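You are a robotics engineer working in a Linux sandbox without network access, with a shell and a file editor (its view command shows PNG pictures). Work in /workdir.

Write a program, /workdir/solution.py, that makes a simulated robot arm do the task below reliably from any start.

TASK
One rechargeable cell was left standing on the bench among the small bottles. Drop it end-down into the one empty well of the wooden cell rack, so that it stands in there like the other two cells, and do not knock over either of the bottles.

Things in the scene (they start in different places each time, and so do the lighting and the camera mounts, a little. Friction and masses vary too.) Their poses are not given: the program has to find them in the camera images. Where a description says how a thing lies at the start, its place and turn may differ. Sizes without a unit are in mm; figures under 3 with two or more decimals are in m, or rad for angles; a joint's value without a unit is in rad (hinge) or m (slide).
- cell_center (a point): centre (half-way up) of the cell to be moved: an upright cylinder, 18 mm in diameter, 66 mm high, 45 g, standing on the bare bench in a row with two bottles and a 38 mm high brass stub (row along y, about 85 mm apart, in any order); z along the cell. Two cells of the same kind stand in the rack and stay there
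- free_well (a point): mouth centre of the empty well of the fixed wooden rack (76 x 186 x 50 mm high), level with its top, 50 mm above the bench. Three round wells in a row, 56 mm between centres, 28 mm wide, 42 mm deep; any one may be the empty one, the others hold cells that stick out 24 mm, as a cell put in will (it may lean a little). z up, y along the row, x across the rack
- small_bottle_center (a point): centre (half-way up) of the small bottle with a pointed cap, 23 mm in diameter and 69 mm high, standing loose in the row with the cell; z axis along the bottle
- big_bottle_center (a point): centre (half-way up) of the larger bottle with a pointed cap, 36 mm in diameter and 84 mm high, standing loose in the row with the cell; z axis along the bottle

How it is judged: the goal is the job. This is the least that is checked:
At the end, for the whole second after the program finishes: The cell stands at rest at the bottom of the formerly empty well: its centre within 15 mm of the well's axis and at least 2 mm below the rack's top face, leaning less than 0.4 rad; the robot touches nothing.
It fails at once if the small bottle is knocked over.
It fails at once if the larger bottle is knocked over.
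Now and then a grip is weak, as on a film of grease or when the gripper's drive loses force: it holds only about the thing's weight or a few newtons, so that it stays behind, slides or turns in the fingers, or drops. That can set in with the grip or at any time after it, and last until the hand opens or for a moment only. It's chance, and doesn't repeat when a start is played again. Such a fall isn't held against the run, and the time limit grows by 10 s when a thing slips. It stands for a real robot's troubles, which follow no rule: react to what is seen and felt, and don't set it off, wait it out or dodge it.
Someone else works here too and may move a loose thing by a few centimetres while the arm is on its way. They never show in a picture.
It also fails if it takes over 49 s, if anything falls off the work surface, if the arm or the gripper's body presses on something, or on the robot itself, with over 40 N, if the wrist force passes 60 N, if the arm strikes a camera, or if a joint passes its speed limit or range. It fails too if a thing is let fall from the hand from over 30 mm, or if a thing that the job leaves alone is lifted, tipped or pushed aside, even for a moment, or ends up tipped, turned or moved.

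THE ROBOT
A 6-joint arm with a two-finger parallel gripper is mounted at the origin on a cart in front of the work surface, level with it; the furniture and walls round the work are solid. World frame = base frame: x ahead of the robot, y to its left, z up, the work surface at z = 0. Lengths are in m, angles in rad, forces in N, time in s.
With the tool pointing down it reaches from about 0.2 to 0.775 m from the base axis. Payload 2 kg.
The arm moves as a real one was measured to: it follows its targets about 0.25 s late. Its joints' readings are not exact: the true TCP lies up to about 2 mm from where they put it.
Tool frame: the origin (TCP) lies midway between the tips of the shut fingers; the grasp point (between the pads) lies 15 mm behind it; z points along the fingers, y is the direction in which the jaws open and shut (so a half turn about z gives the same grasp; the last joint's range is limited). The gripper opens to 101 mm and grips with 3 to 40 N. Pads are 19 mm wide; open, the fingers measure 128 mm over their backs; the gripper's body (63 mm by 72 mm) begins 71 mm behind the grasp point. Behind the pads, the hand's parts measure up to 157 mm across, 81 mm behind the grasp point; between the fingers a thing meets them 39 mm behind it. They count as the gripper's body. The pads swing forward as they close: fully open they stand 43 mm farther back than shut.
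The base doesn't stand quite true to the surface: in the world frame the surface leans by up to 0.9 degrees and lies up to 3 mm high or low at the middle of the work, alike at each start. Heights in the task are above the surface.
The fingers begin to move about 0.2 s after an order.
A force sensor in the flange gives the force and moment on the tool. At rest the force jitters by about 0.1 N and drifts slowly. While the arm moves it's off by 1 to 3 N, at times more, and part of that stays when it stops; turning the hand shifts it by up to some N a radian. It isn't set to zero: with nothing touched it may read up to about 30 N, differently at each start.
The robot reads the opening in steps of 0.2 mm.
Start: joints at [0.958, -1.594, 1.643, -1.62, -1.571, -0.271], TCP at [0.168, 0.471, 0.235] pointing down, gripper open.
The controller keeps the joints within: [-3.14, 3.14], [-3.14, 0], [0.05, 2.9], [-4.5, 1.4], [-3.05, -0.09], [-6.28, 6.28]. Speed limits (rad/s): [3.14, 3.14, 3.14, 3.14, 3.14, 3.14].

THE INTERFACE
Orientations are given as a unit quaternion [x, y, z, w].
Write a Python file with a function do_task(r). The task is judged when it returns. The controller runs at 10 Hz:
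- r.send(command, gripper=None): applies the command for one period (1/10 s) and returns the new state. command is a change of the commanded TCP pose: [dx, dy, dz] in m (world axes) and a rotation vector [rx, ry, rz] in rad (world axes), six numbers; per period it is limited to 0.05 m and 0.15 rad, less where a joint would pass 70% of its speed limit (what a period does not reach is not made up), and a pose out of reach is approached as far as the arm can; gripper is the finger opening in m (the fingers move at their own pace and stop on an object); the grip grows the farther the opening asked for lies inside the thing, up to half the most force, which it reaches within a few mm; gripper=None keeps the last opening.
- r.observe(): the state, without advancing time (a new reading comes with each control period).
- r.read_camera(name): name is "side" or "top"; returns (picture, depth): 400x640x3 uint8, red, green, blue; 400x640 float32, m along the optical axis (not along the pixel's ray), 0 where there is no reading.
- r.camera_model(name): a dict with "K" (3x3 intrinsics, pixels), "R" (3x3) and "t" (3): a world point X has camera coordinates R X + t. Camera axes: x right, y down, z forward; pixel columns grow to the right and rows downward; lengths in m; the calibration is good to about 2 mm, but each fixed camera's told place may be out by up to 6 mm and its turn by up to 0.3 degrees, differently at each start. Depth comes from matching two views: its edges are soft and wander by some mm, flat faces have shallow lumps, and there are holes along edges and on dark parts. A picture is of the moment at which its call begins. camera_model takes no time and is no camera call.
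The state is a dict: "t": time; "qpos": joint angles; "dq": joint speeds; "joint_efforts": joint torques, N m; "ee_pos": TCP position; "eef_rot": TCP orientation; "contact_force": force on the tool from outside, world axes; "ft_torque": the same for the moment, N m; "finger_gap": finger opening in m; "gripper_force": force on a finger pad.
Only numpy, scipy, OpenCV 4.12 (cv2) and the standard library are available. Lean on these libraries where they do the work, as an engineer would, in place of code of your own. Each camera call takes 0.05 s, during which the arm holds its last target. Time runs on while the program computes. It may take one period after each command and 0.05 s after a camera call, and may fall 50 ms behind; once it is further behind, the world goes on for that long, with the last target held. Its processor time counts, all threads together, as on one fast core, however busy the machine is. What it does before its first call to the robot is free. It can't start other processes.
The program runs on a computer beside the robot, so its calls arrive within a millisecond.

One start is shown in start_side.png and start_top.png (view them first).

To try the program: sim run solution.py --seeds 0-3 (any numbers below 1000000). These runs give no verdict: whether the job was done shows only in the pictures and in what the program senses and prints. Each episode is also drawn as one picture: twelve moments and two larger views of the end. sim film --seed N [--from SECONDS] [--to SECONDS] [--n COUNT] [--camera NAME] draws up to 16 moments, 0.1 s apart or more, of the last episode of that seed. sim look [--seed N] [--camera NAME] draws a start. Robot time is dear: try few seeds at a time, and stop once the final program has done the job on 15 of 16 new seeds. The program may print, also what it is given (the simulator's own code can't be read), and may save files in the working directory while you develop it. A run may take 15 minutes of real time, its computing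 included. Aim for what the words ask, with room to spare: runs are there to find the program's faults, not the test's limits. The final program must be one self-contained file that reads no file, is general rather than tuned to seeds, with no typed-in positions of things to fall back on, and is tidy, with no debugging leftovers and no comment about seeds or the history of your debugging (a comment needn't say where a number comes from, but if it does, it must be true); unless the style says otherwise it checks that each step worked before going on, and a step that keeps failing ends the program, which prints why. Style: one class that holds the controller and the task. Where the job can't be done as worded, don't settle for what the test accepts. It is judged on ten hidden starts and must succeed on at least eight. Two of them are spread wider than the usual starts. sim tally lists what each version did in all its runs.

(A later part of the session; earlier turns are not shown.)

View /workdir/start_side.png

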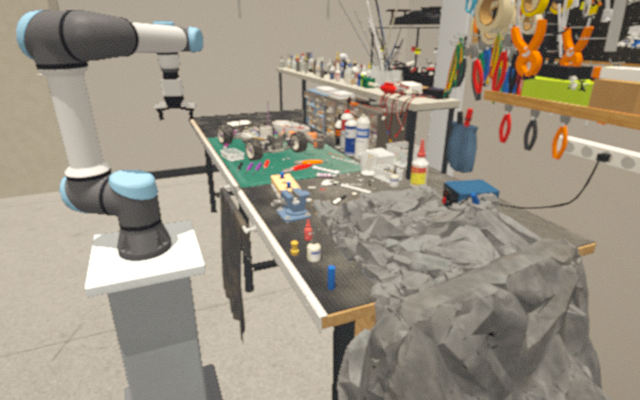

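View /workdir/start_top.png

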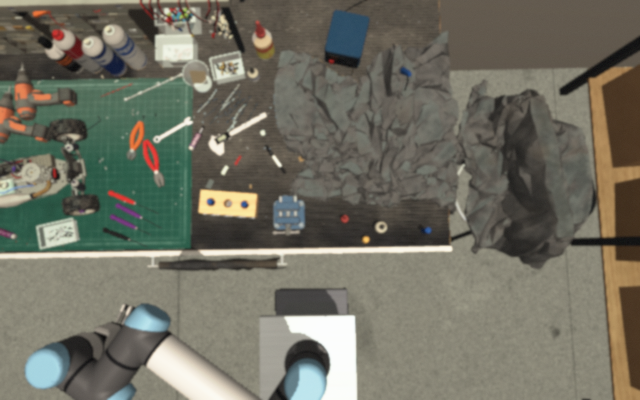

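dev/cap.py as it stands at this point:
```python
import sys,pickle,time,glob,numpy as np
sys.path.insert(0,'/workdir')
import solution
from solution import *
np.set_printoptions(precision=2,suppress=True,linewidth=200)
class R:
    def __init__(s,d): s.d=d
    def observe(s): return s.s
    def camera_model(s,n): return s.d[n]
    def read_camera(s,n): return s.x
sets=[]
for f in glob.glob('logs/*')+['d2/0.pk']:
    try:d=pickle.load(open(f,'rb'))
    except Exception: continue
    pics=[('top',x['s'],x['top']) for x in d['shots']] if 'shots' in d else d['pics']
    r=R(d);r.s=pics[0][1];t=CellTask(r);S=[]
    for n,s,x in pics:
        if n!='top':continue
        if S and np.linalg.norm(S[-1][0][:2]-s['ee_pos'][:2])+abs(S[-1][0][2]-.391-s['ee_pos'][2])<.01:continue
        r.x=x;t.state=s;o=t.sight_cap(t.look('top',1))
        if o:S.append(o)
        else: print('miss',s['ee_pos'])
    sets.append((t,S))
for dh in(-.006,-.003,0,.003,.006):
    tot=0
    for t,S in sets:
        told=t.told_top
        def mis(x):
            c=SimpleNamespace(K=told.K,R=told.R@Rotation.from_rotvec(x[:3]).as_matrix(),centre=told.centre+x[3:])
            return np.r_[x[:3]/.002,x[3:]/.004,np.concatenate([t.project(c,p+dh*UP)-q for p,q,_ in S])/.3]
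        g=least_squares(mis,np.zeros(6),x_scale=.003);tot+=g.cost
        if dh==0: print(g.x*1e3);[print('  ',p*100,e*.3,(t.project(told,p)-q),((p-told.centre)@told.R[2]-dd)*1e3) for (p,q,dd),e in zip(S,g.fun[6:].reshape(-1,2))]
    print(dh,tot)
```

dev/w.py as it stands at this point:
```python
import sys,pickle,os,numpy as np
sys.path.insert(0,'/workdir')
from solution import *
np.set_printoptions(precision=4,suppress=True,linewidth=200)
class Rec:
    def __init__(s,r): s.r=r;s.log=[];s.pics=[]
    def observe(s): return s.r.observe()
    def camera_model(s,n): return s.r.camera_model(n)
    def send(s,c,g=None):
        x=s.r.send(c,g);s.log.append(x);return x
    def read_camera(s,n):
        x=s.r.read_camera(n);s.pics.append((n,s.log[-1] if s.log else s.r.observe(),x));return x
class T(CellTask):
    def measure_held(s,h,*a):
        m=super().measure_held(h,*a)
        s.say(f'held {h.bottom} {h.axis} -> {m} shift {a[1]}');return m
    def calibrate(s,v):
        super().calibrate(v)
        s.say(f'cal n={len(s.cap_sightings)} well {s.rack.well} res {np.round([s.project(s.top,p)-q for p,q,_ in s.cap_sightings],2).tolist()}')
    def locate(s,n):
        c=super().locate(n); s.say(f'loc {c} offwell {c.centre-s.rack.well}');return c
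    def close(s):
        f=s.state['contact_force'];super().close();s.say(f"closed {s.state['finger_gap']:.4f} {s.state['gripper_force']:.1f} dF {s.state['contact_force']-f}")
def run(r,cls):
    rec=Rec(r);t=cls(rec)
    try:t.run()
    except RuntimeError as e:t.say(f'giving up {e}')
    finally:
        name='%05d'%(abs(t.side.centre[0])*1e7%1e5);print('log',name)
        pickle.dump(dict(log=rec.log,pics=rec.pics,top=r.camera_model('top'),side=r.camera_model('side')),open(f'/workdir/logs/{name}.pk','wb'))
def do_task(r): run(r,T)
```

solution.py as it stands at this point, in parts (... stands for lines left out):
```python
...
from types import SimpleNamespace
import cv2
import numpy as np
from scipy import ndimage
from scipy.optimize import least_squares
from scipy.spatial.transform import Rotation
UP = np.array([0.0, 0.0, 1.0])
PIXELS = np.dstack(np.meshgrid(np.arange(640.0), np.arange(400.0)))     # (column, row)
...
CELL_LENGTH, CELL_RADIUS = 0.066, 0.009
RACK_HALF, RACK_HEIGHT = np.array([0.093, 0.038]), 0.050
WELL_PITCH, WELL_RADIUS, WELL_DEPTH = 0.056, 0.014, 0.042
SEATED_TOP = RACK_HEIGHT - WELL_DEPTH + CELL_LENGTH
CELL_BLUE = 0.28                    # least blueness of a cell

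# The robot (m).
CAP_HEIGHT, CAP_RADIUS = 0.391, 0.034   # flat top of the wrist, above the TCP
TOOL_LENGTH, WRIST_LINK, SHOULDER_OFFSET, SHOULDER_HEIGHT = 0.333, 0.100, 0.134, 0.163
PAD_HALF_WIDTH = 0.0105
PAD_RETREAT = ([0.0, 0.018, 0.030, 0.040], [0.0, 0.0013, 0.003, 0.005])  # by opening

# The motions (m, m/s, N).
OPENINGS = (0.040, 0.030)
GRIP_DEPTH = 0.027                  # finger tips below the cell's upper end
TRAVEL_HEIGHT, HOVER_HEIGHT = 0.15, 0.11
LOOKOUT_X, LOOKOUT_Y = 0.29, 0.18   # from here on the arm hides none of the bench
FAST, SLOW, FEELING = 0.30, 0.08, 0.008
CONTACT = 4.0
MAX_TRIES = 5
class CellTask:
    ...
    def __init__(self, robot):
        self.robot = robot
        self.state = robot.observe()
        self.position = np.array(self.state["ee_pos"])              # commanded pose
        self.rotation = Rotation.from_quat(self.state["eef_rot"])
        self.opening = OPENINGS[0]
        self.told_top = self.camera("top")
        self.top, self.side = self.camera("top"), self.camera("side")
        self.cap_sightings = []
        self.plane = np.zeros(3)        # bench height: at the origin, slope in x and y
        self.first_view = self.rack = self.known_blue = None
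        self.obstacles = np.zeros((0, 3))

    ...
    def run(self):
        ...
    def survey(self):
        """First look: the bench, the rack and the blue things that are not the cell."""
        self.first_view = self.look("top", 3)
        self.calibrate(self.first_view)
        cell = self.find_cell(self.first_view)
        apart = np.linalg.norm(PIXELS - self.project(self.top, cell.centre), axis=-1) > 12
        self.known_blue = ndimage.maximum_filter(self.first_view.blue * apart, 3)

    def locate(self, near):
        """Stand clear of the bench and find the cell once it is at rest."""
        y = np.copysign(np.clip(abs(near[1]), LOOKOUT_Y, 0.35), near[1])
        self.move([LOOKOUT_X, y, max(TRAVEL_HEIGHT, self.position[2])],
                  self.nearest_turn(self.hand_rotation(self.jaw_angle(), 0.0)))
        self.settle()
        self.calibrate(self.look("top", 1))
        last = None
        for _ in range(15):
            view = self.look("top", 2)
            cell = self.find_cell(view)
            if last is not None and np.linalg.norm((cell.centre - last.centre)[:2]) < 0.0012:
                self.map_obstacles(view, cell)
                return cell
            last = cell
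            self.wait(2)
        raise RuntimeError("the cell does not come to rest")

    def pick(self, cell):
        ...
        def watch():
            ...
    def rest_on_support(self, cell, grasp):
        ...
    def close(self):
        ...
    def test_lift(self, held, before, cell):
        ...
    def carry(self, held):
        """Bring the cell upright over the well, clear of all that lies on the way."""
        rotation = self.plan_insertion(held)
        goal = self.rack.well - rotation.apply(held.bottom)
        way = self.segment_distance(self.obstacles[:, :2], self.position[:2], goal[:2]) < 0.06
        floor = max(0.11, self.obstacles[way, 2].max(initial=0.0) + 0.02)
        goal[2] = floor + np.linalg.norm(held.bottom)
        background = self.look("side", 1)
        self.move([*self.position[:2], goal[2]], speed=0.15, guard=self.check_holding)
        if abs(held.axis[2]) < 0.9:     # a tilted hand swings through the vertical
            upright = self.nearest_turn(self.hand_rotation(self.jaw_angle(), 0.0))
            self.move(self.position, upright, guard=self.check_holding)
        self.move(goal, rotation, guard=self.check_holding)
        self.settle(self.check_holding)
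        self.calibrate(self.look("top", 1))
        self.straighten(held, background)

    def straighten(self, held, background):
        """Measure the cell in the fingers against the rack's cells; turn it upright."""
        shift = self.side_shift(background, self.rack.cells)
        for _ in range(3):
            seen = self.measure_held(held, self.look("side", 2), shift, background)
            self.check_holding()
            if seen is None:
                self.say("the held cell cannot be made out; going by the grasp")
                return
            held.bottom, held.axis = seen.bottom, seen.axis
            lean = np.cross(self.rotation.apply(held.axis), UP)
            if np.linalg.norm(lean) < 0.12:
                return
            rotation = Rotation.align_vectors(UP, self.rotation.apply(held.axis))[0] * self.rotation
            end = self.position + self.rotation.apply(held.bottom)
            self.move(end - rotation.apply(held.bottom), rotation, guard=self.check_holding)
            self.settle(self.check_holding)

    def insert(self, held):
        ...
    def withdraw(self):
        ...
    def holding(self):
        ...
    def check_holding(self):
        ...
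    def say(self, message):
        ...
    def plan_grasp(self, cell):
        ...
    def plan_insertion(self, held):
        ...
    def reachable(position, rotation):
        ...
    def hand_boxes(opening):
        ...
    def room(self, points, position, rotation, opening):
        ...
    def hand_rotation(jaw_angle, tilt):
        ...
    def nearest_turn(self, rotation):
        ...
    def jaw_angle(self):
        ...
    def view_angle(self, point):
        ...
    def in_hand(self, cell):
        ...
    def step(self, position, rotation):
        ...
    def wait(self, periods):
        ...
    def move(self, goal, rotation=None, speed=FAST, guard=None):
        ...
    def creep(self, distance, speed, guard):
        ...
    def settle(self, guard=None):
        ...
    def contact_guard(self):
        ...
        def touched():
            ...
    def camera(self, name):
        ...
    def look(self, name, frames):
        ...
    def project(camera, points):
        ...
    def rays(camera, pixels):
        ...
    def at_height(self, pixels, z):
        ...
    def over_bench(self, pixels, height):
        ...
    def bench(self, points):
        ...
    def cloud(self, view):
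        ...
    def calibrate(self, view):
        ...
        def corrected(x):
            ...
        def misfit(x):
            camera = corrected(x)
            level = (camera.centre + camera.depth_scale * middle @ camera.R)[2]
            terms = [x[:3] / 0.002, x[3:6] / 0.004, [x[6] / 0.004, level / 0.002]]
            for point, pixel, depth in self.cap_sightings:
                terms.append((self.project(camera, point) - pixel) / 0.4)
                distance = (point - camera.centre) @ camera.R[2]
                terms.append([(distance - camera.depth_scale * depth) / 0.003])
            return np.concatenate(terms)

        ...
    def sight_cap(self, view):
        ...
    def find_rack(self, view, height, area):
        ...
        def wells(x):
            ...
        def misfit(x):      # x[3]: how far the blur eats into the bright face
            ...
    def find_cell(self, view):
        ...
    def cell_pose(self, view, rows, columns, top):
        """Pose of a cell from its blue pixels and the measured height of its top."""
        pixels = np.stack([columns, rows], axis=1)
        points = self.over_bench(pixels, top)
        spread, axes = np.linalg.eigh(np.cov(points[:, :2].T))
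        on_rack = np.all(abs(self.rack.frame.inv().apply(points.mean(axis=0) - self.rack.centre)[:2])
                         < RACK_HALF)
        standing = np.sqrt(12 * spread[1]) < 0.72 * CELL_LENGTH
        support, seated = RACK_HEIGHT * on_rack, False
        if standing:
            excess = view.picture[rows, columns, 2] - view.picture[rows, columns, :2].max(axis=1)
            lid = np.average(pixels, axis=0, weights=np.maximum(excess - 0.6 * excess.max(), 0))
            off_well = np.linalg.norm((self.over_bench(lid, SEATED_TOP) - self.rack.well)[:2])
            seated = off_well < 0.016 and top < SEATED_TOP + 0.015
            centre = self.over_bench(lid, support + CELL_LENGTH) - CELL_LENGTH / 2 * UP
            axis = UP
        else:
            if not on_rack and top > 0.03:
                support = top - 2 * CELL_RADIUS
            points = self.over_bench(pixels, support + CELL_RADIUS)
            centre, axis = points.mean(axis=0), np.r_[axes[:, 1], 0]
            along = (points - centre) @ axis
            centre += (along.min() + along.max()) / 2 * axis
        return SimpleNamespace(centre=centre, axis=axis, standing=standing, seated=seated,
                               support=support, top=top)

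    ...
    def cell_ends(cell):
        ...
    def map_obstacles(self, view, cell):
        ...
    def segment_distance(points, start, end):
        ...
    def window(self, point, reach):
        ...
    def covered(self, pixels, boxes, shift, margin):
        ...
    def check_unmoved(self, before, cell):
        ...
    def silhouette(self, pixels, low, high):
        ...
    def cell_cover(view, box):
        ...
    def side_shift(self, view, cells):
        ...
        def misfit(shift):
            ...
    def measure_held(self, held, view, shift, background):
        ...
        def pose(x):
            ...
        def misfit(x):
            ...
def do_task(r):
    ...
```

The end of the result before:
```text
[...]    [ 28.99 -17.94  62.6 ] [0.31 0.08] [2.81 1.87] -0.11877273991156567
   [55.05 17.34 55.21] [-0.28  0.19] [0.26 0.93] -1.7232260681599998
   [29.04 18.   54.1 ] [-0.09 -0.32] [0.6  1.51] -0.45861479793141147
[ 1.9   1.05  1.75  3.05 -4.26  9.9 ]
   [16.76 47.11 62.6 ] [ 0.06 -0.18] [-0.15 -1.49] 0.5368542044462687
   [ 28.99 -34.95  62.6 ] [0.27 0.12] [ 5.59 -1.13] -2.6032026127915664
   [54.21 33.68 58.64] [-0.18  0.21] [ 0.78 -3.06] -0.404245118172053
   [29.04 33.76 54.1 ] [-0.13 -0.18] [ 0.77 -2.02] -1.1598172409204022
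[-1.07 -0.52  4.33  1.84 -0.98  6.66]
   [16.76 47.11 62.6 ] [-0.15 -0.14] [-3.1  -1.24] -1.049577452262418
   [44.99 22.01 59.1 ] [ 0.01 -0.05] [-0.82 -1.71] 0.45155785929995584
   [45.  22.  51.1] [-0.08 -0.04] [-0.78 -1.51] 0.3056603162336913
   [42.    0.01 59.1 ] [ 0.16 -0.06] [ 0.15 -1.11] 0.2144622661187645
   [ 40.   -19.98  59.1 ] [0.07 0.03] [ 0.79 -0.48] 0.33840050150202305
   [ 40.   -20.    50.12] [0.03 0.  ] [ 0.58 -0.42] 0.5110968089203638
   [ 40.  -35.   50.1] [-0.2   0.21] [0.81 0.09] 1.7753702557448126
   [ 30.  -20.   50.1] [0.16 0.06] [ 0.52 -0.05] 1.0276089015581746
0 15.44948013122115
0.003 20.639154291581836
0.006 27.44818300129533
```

```bash
cd /workdir; cat > dev/rep.py <<'E'
s=open('/workdir/solution.py').read()
def rep(a,b):
    global s
    assert s.count(a)==1,a
    s=s.replace(a,b);open('/workdir/solution.py','w').write(s)
E
python3 - <<'E'
import sys;sys.path.insert(0,'dev')
from rep import rep
rep('''CAP_HEIGHT, CAP_RADIUS = 0.391, 0.034   # flat top of the wrist, above the TCP
''','''CAP_HEIGHT, CAP_RADIUS = 0.384, 0.034   # bright rim of the wrist's cap, above the TCP
CAP_DOME = 0.007                        # the cap's middle, above that rim
''')
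rep("distance - camera.depth_scale * depth)","distance - CAP_DOME - camera.depth_scale * depth)")
rep("self.first_view = self.rack =","self.first_view = self.backdrop = self.rack =")
rep('''        self.calibrate(self.first_view)
''','''        self.backdrop = self.look("side", 2)
        self.calibrate(self.first_view)
''')
rep('''        background = self.look("side", 1)
''','')
rep("self.straighten(held, background)","self.straighten(held)")
rep("def straighten(self, held, background)","def straighten(self, held)")
rep("self.side_shift(background, self.rack.cells)","self.side_shift(self.backdrop, self.rack.cells)")
rep('self.look("side", 2), shift, background)','self.look("side", 2), shift, self.backdrop)')
rep("[LOOKOUT_X, y, max(TRAVEL_HEIGHT, self.position[2])]","[LOOKOUT_X, y, TRAVEL_HEIGHT]")
rep('''            centre = self.over_bench(lid, support + CELL_LENGTH)''','''            if seated:
                support = SEATED_TOP - CELL_LENGTH
            centre = self.over_bench(lid, support + CELL_LENGTH)''')
s=open('dev/w.py').read()
s=s.replace("s.pics.append((n,s.log[-1] if s.log else s.r.observe(),x));return x","st=s.log[-1] if s.log else s.r.observe()\n        if not s.pics or s.pics[-1][1] is not st or s.pics[-1][0]!=n: s.pics.append((n,st,(x[0],x[1].astype('f2'))))\n        return x")
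s=s.replace("pics=rec.pics,","pics=(rec.pics if len(rec.pics)<50 else [p for p in rec.pics if p[0]=='top' or p[1]['ee_pos'][2]>.1 or p[1]['finger_gap']<.025][:50]),")
s=s.replace("s.say(f'loc {c} offwell {c.centre-s.rack.well}')","s.say(f'loc {c.centre} ax {c.axis} top {c.top:.3f} offwell {(c.centre-s.rack.well)[:2]*1e3} vs release {(c.centre-getattr(s,\"rel\",c.centre))[:2]*1e3}')")
s=s.replace("s.say(f'held {h.bottom} {h.axis} -> {m} shift {a[1]}')","s.say(f'held {h.bottom} {h.axis} -> {m and (m.bottom,m.axis)} shift {a[1]}')")
s=s.replace("        s.say(f'cal n=","        if 0:s.say(f'cal n=")
s=s.replace("    def close(s):","    def insert(s,h):\n        super().insert(h);s.rel=s.position.copy();s.say(f'released, tcp-well {(s.rel-s.rack.well)*1e3}')\n    def close(s):")
open('dev/w.py','w').write(s)
E
rm logs/*; sim run dev/w.py --seeds 3-10
```

```text
seed 3: ran (22.15 s, 0.65 s of it while the program computed)
  peaks (forces smoothed over 0.04 s; joint_speed as a share of its limit): {'wrist_N': 1.05, 'joint_speed': 0.63}; upsets: ['cell was moved 25 mm at 2.4 s']
  printed:
      4.0 s: loc [ 0.4073 -0.204   0.0356] ax [0. 0. 1.] top 0.050 offwell [ -48.0627 -527.1233] vs release [0. 0.]
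      4.0 s: going for the standing cell at [ 0.407 -0.204  0.036], 46 mm of room
      8.6 s: closed 0.0169 19.0 dF [ 0.0541 -0.4068  0.6118]
      9.4 s: held [-0.     0.     0.039] [ 0. -0. -1.] -> (array([0.0027, 0.    , 0.0414]), array([-0.0735, -0.    , -0.9973])) shift [0.3664 1.4348]
     13.0 s: held [-0.     0.     0.039] [ 0. -0. -1.] -> (array([ 0.0051, -0.    ,  0.0325]), array([-0.0971, -0.    , -0.9953])) shift [0.3555 1.8478]
     17.9 s: released, tcp-well [-4.9101  1.3696  5.    ]
     20.7 s: loc [0.4547 0.3199 0.0395] ax [0. 0. 1.] top 0.063 offwell [-0.9359 -3.3466] vs release [ 4.1516 -4.6939]
     20.7 s: the cell stands in the well
    log 63435
seed 4: ran (23.21 s, 0.61 s of it while the program computed)
  peaks (forces smoothed over 0.04 s; joint_speed as a share of its limit): {'wrist_N': 2.4, 'joint_speed': 0.56}
  printed:
      4.3 s: loc [ 0.4333 -0.3174  0.0344] ax [0. 0. 1.] top 0.055 offwell [-143.0342 -611.6701] vs release [0. 0.]
      4.3 s: going for the standing cell at [ 0.433 -0.317  0.034], 21 mm of room
      9.0 s: closed 0.0171 17.5 dF [-0.4194 -0.1339  1.6236]
      9.9 s: held [0.    0.    0.039] [ 0. -0. -1.] -> (array([0.0069, 0.    , 0.0408]), array([-0.1527, -0.    , -0.9883])) shift [-0.1275  1.0255]
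     13.8 s: held [0.    0.    0.039] [ 0. -0. -1.] -> (array([ 0.004 , -0.    ,  0.0315]), array([-0.0536, -0.    , -0.9986])) shift [-1.2044  0.2259]
     18.8 s: released, tcp-well [-3.7723  1.3728  5.    ]
     21.8 s: loc [0.5747 0.2927 0.0403] ax [0. 0. 1.] top 0.065 offwell [-1.9529 -1.8064] vs release [ 1.9958 -3.1736]
     21.8 s: the cell stands in the well
    log 33224
seed 5: ran (22.4 s, 0.5 s of it while the program computed)
  peaks (forces smoothed over 0.04 s; joint_speed as a share of its limit): {'wrist_N': 1.72, 'joint_speed': 0.56}
  printed:
      3.9 s: loc [ 0.4443 -0.2192  0.0342] ax [0. 0. 1.] top 0.056 offwell [-111.948  -485.4354] vs release [0. 0.]
      3.9 s: going for the standing cell at [ 0.444 -0.219  0.034], 23 mm of room
      8.8 s: closed 0.0171 18.1 dF [ 0.2329 -0.0393  1.1328]
      9.7 s: held [0.    0.    0.039] [-0. -0. -1.] -> (array([0.004 , 0.    , 0.0397]), array([-0.0829, -0.    , -0.9966])) shift [-1.3902 -0.7753]
     13.2 s: held [0.    0.    0.039] [-0. -0. -1.] -> (array([ 0.0043, -0.    ,  0.0307]), array([-0.0707, -0.    , -0.9975])) shift [-1.7483 -0.9771]
     18.1 s: released, tcp-well [-4.0429  1.3708  5.    ]
     21.0 s: loc [0.5544 0.265  0.0406] ax [0. 0. 1.] top 0.065 offwell [-2.0239 -1.4349] vs release [ 2.1747 -2.7537]
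     21.0 s: the cell stands in the well
    log 52721
seed 6: ran (22.37 s, 0.38 s of it while the program computed)
  peaks (forces smoothed over 0.04 s; joint_speed as a share of its limit): {'wrist_N': 2.54, 'joint_speed': 0.57}
  printed:
      3.9 s: loc [ 0.394  -0.2188  0.0352] ax [0. 0. 1.] top 0.053 offwell [-144.0966 -436.4699] vs release [0. 0.]
      3.9 s: going for the standing cell at [ 0.394 -0.219  0.035], 44 mm of room
      8.4 s: closed 0.0171 18.0 dF [-0.8985  0.3648  2.315 ]
      9.3 s: held [-0.     0.     0.039] [ 0. -0. -1.] -> (array([0.0075, 0.    , 0.0404]), array([-0.1856, -0.    , -0.9826])) shift [-0.3658 -0.4392]
     13.0 s: held [-0.     0.     0.039] [ 0. -0. -1.] -> (array([ 0.0065, -0.    ,  0.0342]), array([-0.0976, -0.    , -0.9952])) shift [ 0.1056 -0.6022]
     18.0 s: released, tcp-well [-6.1114  2.1772  5.    ]
     21.0 s: loc [0.5361 0.2171 0.041 ] ax [0. 0. 1.] top 0.066 offwell [-1.8499 -0.4615] vs release [ 4.4659 -2.6559]
     21.0 s: the cell stands in the well
    log 95704
seed 7: ran (22.6 s, 0.5 s of it while the program computed)
  peaks (forces smoothed over 0.04 s; joint_speed as a share of its limit): {'wrist_N': 1.9, 'joint_speed': 0.55}
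  printed:
      3.8 s: loc [ 0.4512 -0.0921  0.0343] ax [0. 0. 1.] top 0.056 offwell [-115.1761 -477.3585] vs release [0. 0.]
      3.8 s: going for the standing cell at [ 0.451 -0.092  0.034], 28 mm of room
      8.7 s: closed 0.0171 18.2 dF [-0.1965 -0.1635  1.6669]
      9.6 s: held [-0.     0.     0.039] [ 0. -0. -1.] -> (array([ 0.0017, -0.    ,  0.0386]), array([-0.0372, -0.    , -0.9993])) shift [-2.8323  0.0989]
     13.2 s: held [-0.     0.     0.039] [ 0. -0. -1.] -> (array([ 0.0033, -0.    ,  0.0288]), array([-0.0476, -0.    , -0.9989])) shift [-2.4015  0.5432]
     18.1 s: released, tcp-well [-3.1155  1.0401  5.    ]
     21.2 s: loc [0.5645 0.3833 0.0411] ax [0. 0. 1.] top 0.066 offwell [-1.0783 -1.6767] vs release [ 2.1718 -2.625 ]
     21.2 s: the cell stands in the well
    log 85448
seed 8: ran (31.32 s, 0.92 s of it while the program computed)
  peaks (forces smoothed over 0.04 s; joint_speed as a share of its limit): {'wrist_N': 1.8, 'joint_speed': 0.55}; upsets: ['cell was moved 16 mm at 5.1 s']
  printed:
      4.3 s: loc [ 0.4386 -0.2732  0.0335] ax [0. 0. 1.] top 0.059 offwell [-102.1583 -556.1033] vs release [0. 0.]
      4.3 s: going for the standing cell at [ 0.439 -0.273  0.033], 25 mm of room
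      9.4 s: the fingers did not close on the cell
     12.6 s: loc [ 0.4462 -0.2564  0.0339] ax [0. 0. 1.] top 0.052 offwell [ -94.499  -539.2689] vs release [0. 0.]
     12.6 s: going for the standing cell at [ 0.446 -0.256  0.034], 21 mm of room
     17.4 s: closed 0.0171 17.8 dF [ 0.0576 -0.1395  1.096 ]
     18.3 s: held [0.    0.    0.039] [ 0. -0. -1.] -> (array([ 0.0009, -0.    ,  0.0378]), array([ 0.0406, -0.    , -0.9992])) shift [1.437  1.6439]
     21.9 s: held [0.    0.    0.039] [ 0. -0. -1.] -> (array([ 0.0031, -0.    ,  0.0331]), array([-0.0684, -0.    , -0.9977])) shift [0.6503 1.1371]
     26.9 s: released, tcp-well [-2.9054  0.9519  5.    ]
     29.9 s: loc [0.5386 0.2807 0.0402] ax [0. 0. 1.] top 0.069 offwell [-2.2178 -2.3291] vs release [ 0.8255 -3.2966]
     29.9 s: the cell stands in the well
    log 52269
seed 9: ran (1.76 s, 0.21 s of it while the program computed)
  peaks (forces smoothed over 0.04 s; joint_speed as a share of its limit): {'wrist_N': 0.02, 'joint_speed': 0.0}
  printed:
      0.0 s: giving up the rack does not show exactly one empty well
    log 55107
seed 10: ran (22.92 s, 0.62 s of it while the program computed)
  peaks (forces smoothed over 0.04 s; joint_speed as a share of its limit): {'wrist_N': 2.04, 'joint_speed': 0.51}
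  printed:
      3.9 s: loc [ 0.4445 -0.0995  0.0327] ax [0. 0. 1.] top 0.052 offwell [-137.0521 -303.2152] vs release [0. 0.]
      3.9 s: going for the standing cell at [ 0.444 -0.099  0.033], 29 mm of room
      8.7 s: closed 0.0171 17.7 dF [ 0.158  -0.0158  1.9013]
      9.6 s: held [-0.     0.     0.039] [ 0. -0. -1.] -> (array([0.0197, 0.    , 0.0385]), array([-0.4376, -0.    , -0.8992])) shift [-1.8397 -2.6845]
     13.2 s: held [-0.     0.     0.039] [ 0. -0. -1.] -> None shift [-1.6585 -0.9559]
     13.2 s: the held cell cannot be made out; going by the grasp
     18.5 s: released, tcp-well [0. 0. 5.]
     21.5 s: loc [0.5833 0.2029 0.0409] ax [0. 0. 1.] top 0.065 offwell [ 1.8166 -1.3785] vs release [ 1.9772 -1.2784]
     21.5 s: the cell stands in the well
    log 13499
seed 3 drawn, picture: /workdir/pics/film_20_3.png
seed 4 drawn, picture: /workdir/pics/film_20_4.png
seed 5 drawn, picture: /workdir/pics/film_20_5.png
seed 6 drawn, picture: /workdir/pics/film_20_6.png
seed 7 drawn, picture: /workdir/pics/film_20_7.png
seed 8 drawn, picture: /workdir/pics/film_20_8.png
seed 10 drawn, picture: /workdir/pics/film_20_10.png
8 run
```

```bash
cd /workdir; cat > dev/hv.py <<'E'
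import sys,pickle,glob,numpy as np
sys.path.insert(0,'/workdir')
from solution import *
class R:
    def __init__(s,d): s.d=d
    def observe(s): return s.s
    def camera_model(s,n): return s.d[n]
    def read_camera(s,n): return s.x[0],s.x[1].astype('f4')
cols=[]
for f in sys.argv[1:]:
    d=pickle.load(open(f'logs/{f}.pk','rb'));r=R(d);r.s=d['pics'][0][1];t=CellTask(r);T=[]
    for n,s,x in d['pics']:
        if n=='side' and .012<s['finger_gap']<.024:
            r.x=x;v=t.look('side',1);u,w=t.project(t.side,s['ee_pos']-.01*UP).astype(int);b=np.s_[w-20:w+20,u-16:u+16]
            z=cv2.applyColorMap(np.clip(v.blue[b]/.6*255,0,255).astype('u1'),cv2.COLORMAP_TURBO)
            T+=[np.clip(v.picture[b][...,::-1]*1.3,0,255).astype('u1'),z]
    cols.append(cv2.resize(np.vstack(T[:4]),None,fx=8,fy=8,interpolation=cv2.INTER_NEAREST))
cv2.imwrite('pics/a.png',np.hstack(cols))
d=pickle.load(open('logs/55107.pk','rb'));cv2.imwrite('pics/b.png',cv2.resize(d['pics'][0][2][0][130:270,130:470,::-1],None,fx=4,fy=4,interpolation=cv2.INTER_NEAREST))
E
python3 dev/hv.py 63435 33224 52721 95704 85448 52269 13499
```

View /workdir/pics/a.png

View /workdir/pics/b.png

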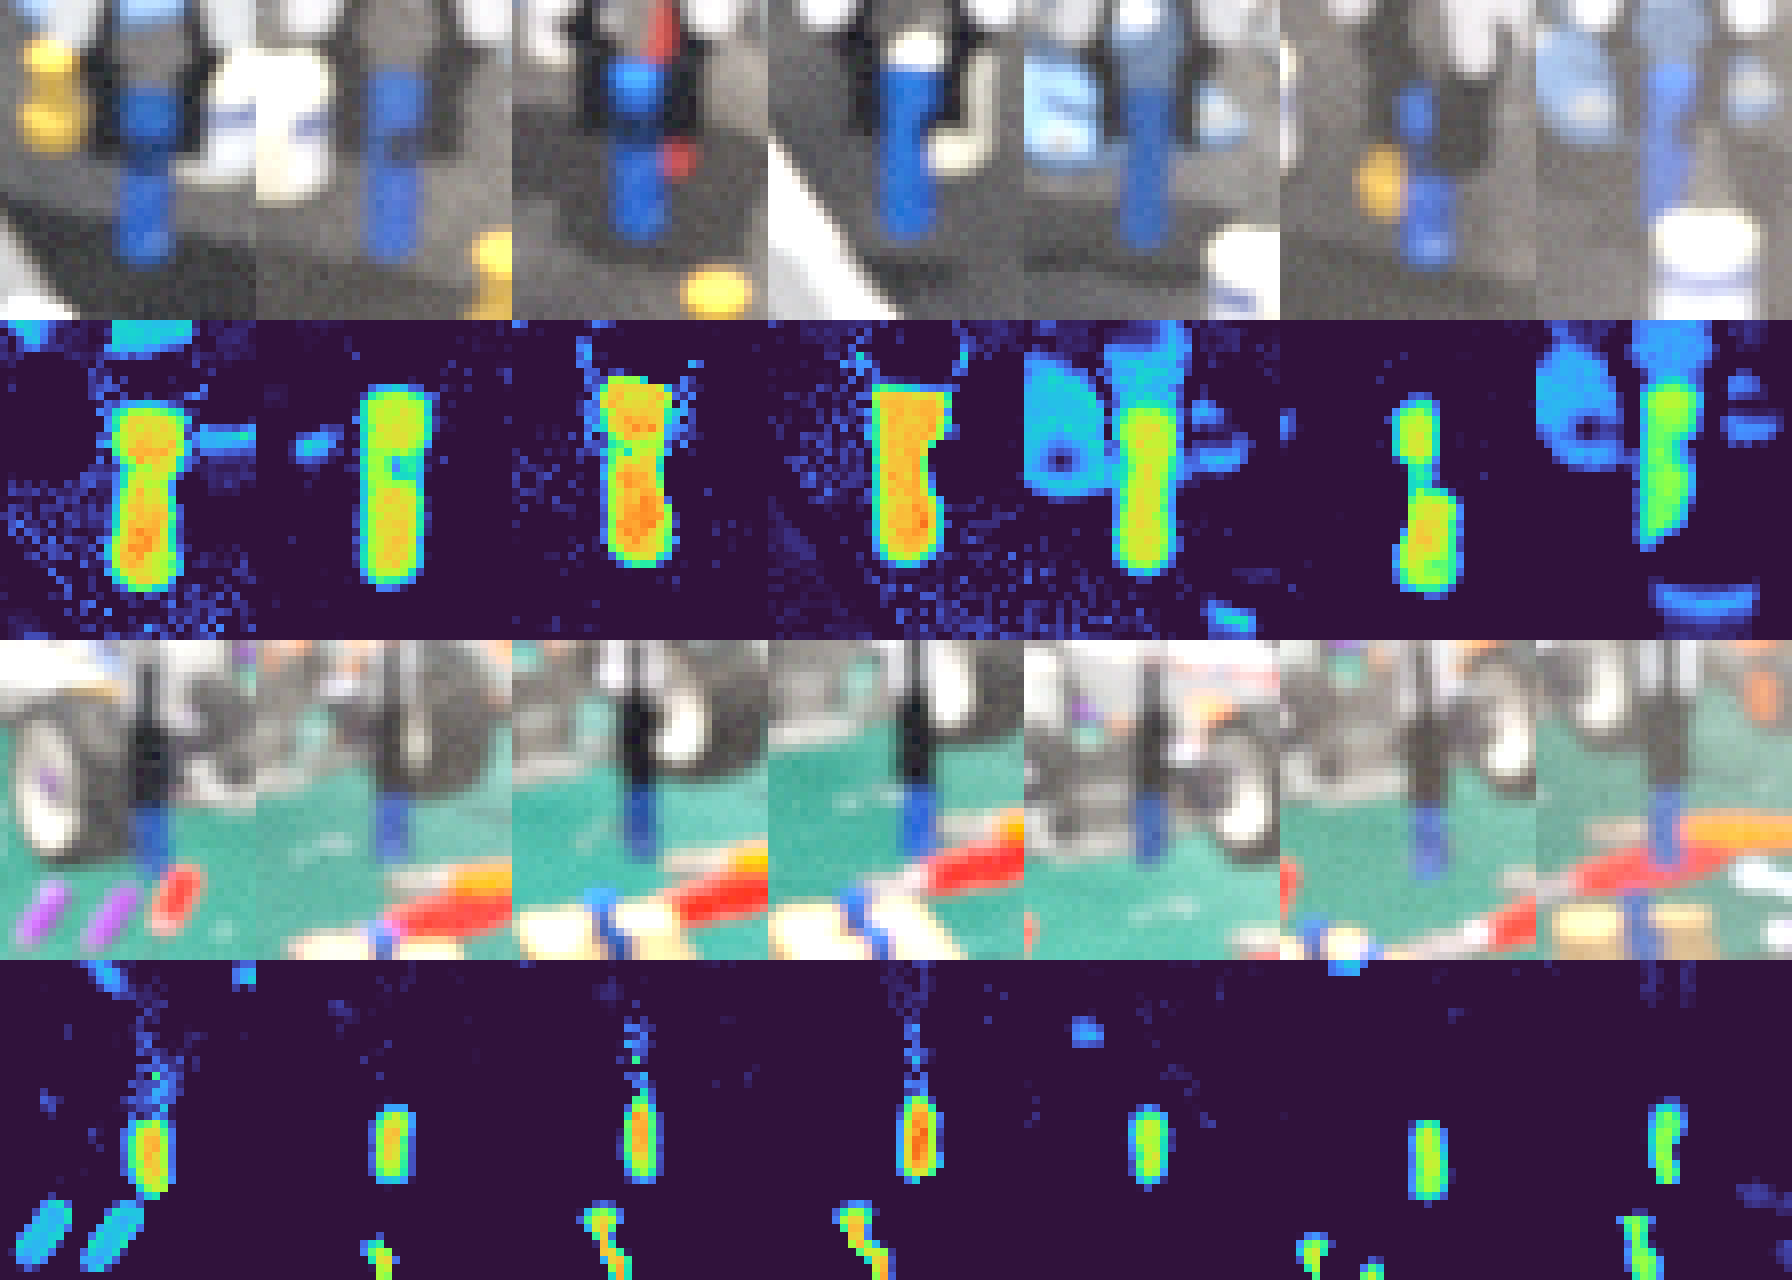

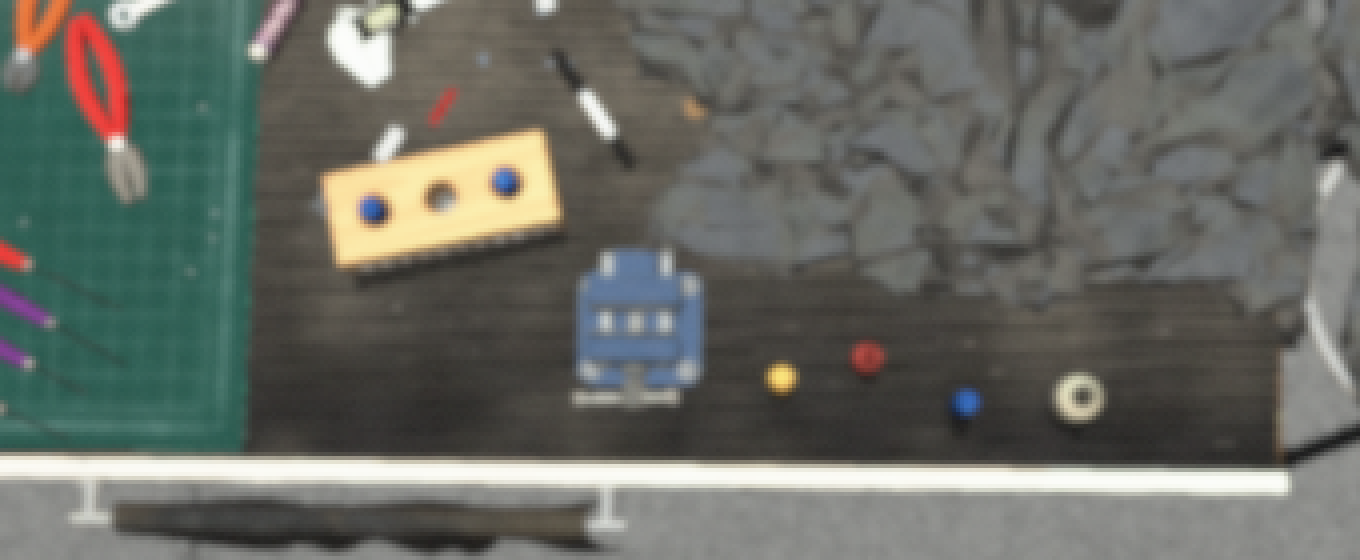

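```bash
cd /workdir; cat > dev/cap.py <<'E'
import sys,pickle,time,glob,numpy as np
sys.path.insert(0,'/workdir')
from solution import *
np.set_printoptions(precision=2,suppress=True,linewidth=200)
class R:
    def __init__(s,d): s.d=d
    def observe(s): return s.s
    def camera_model(s,n): return s.d[n]
    def read_camera(s,n): return s.x[0],s.x[1].astype('f4')
sets=[]
for f in glob.glob('logs/*')+['d2/0.pk']:
    d=pickle.load(open(f,'rb'))
    pics=[('top',x['s'],x['top']) for x in d['shots']] if 'shots' in d else d['pics']
    r=R(d);r.s=pics[0][1];t=CellTask(r);S=[];last=0
    for n,s,x in pics:
        if n!='top' or np.linalg.norm(last-s['ee_pos'])<.01:continue
        r.x=x;t.state=s;last=s['ee_pos'];o=t.sight_cap(t.look('top',1))
        if o:S.append((s['ee_pos']+.384*UP,o[1],s['qpos'][0]))
        else: print('miss',s['ee_pos'])
    sets.append((t,S))
def mis(X):
    out=[]
    for k,(t,S) in enumerate(sets):
        x=X[3+6*k:9+6*k];told=t.told_top
        c=SimpleNamespace(K=told.K,R=told.R@Rotation.from_rotvec(x[:3]).as_matrix(),centre=told.centre+x[3:])
        out+=[x[:3]/.002,x[3:]/.004]+[(t.project(c,p+Rotation.from_euler('z',a).apply(X[:3]))-q)/.2 for p,q,a in S]
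    return np.concatenate(out)
X0=np.zeros(3+6*len(sets));g=least_squares(mis,X0,x_scale=.003)
print(g.x[:3]*1e3,np.sqrt(np.diag(np.linalg.inv(g.jac.T@g.jac)))[:3]*1e3,g.cost,len(g.fun));print(g.x[3:].reshape(-1,6)*1e3)
print(least_squares(lambda x:mis(np.r_[0,0,0,x]),X0[3:],x_scale=.003).cost)
d=pickle.load(open('logs/55107.pk','rb'));r=R(d);r.s=d['pics'][0][1];r.x=d['pics'][0][2];t=CellTask(r);v=t.look('top',1)
print(v.picture[172,215:265:6],np.median(v.picture[168:175,245:250].reshape(-1,3),0)); _,h,a=t.cloud(v);print(h[172,215:265:3]*1e3,h[200,215:265:3]*1e3)
E
python3 dev/cap.py
```

```text
[-2.2   0.28  1.86] [0.38 0.27 1.57] 18.299954484898848 128
[[ 0.36  0.95 -1.2  -0.42  1.87 -2.6 ]
 [ 1.1   0.67 -0.99 -0.71  0.89  0.41]
 [ 0.59 -1.37 -1.03 -7.04 -2.88 -0.24]
 [-0.38 -0.6   2.92  0.44  0.73 -1.7 ]
 [ 0.16 -1.77  3.4   2.    0.47 -0.23]
 [-0.74  0.1   1.03 -0.63  2.51 -1.75]
 [-0.05  0.77 -2.69 -0.6  -0.36  3.28]
 [ 0.13  2.14 -4.45  1.83 -2.49  4.86]
 [-1.39 -0.62  3.17  0.39 -0.28 -2.03]]
37.58753775089237
[[168.75 139.94 107.38]
 [236.25 202.03 150.33]
 [248.16 224.7  168.73]
 [249.15 230.61 174.87]
 [249.15 232.58 175.89]
 [249.15 227.65 171.8 ]
 [248.16 222.72 166.69]
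 [156.84 138.96 150.33]
 [249.15 234.55 178.96]] [249.15 227.65 171.8 ]
[34.09 40.77 40.72 36.83 39.66 42.5  39.57 52.96 47.15 48.07 46.1  48.93 50.81 58.44 48.79 38.18 39.09] [-5.57 -9.49 -8.57 -5.71 -8.66 -4.84 -2.96 -3.01 -6.92 -2.14 -2.18 -4.17 -9.06 -6.2  -2.38  2.41 -0.54]
```

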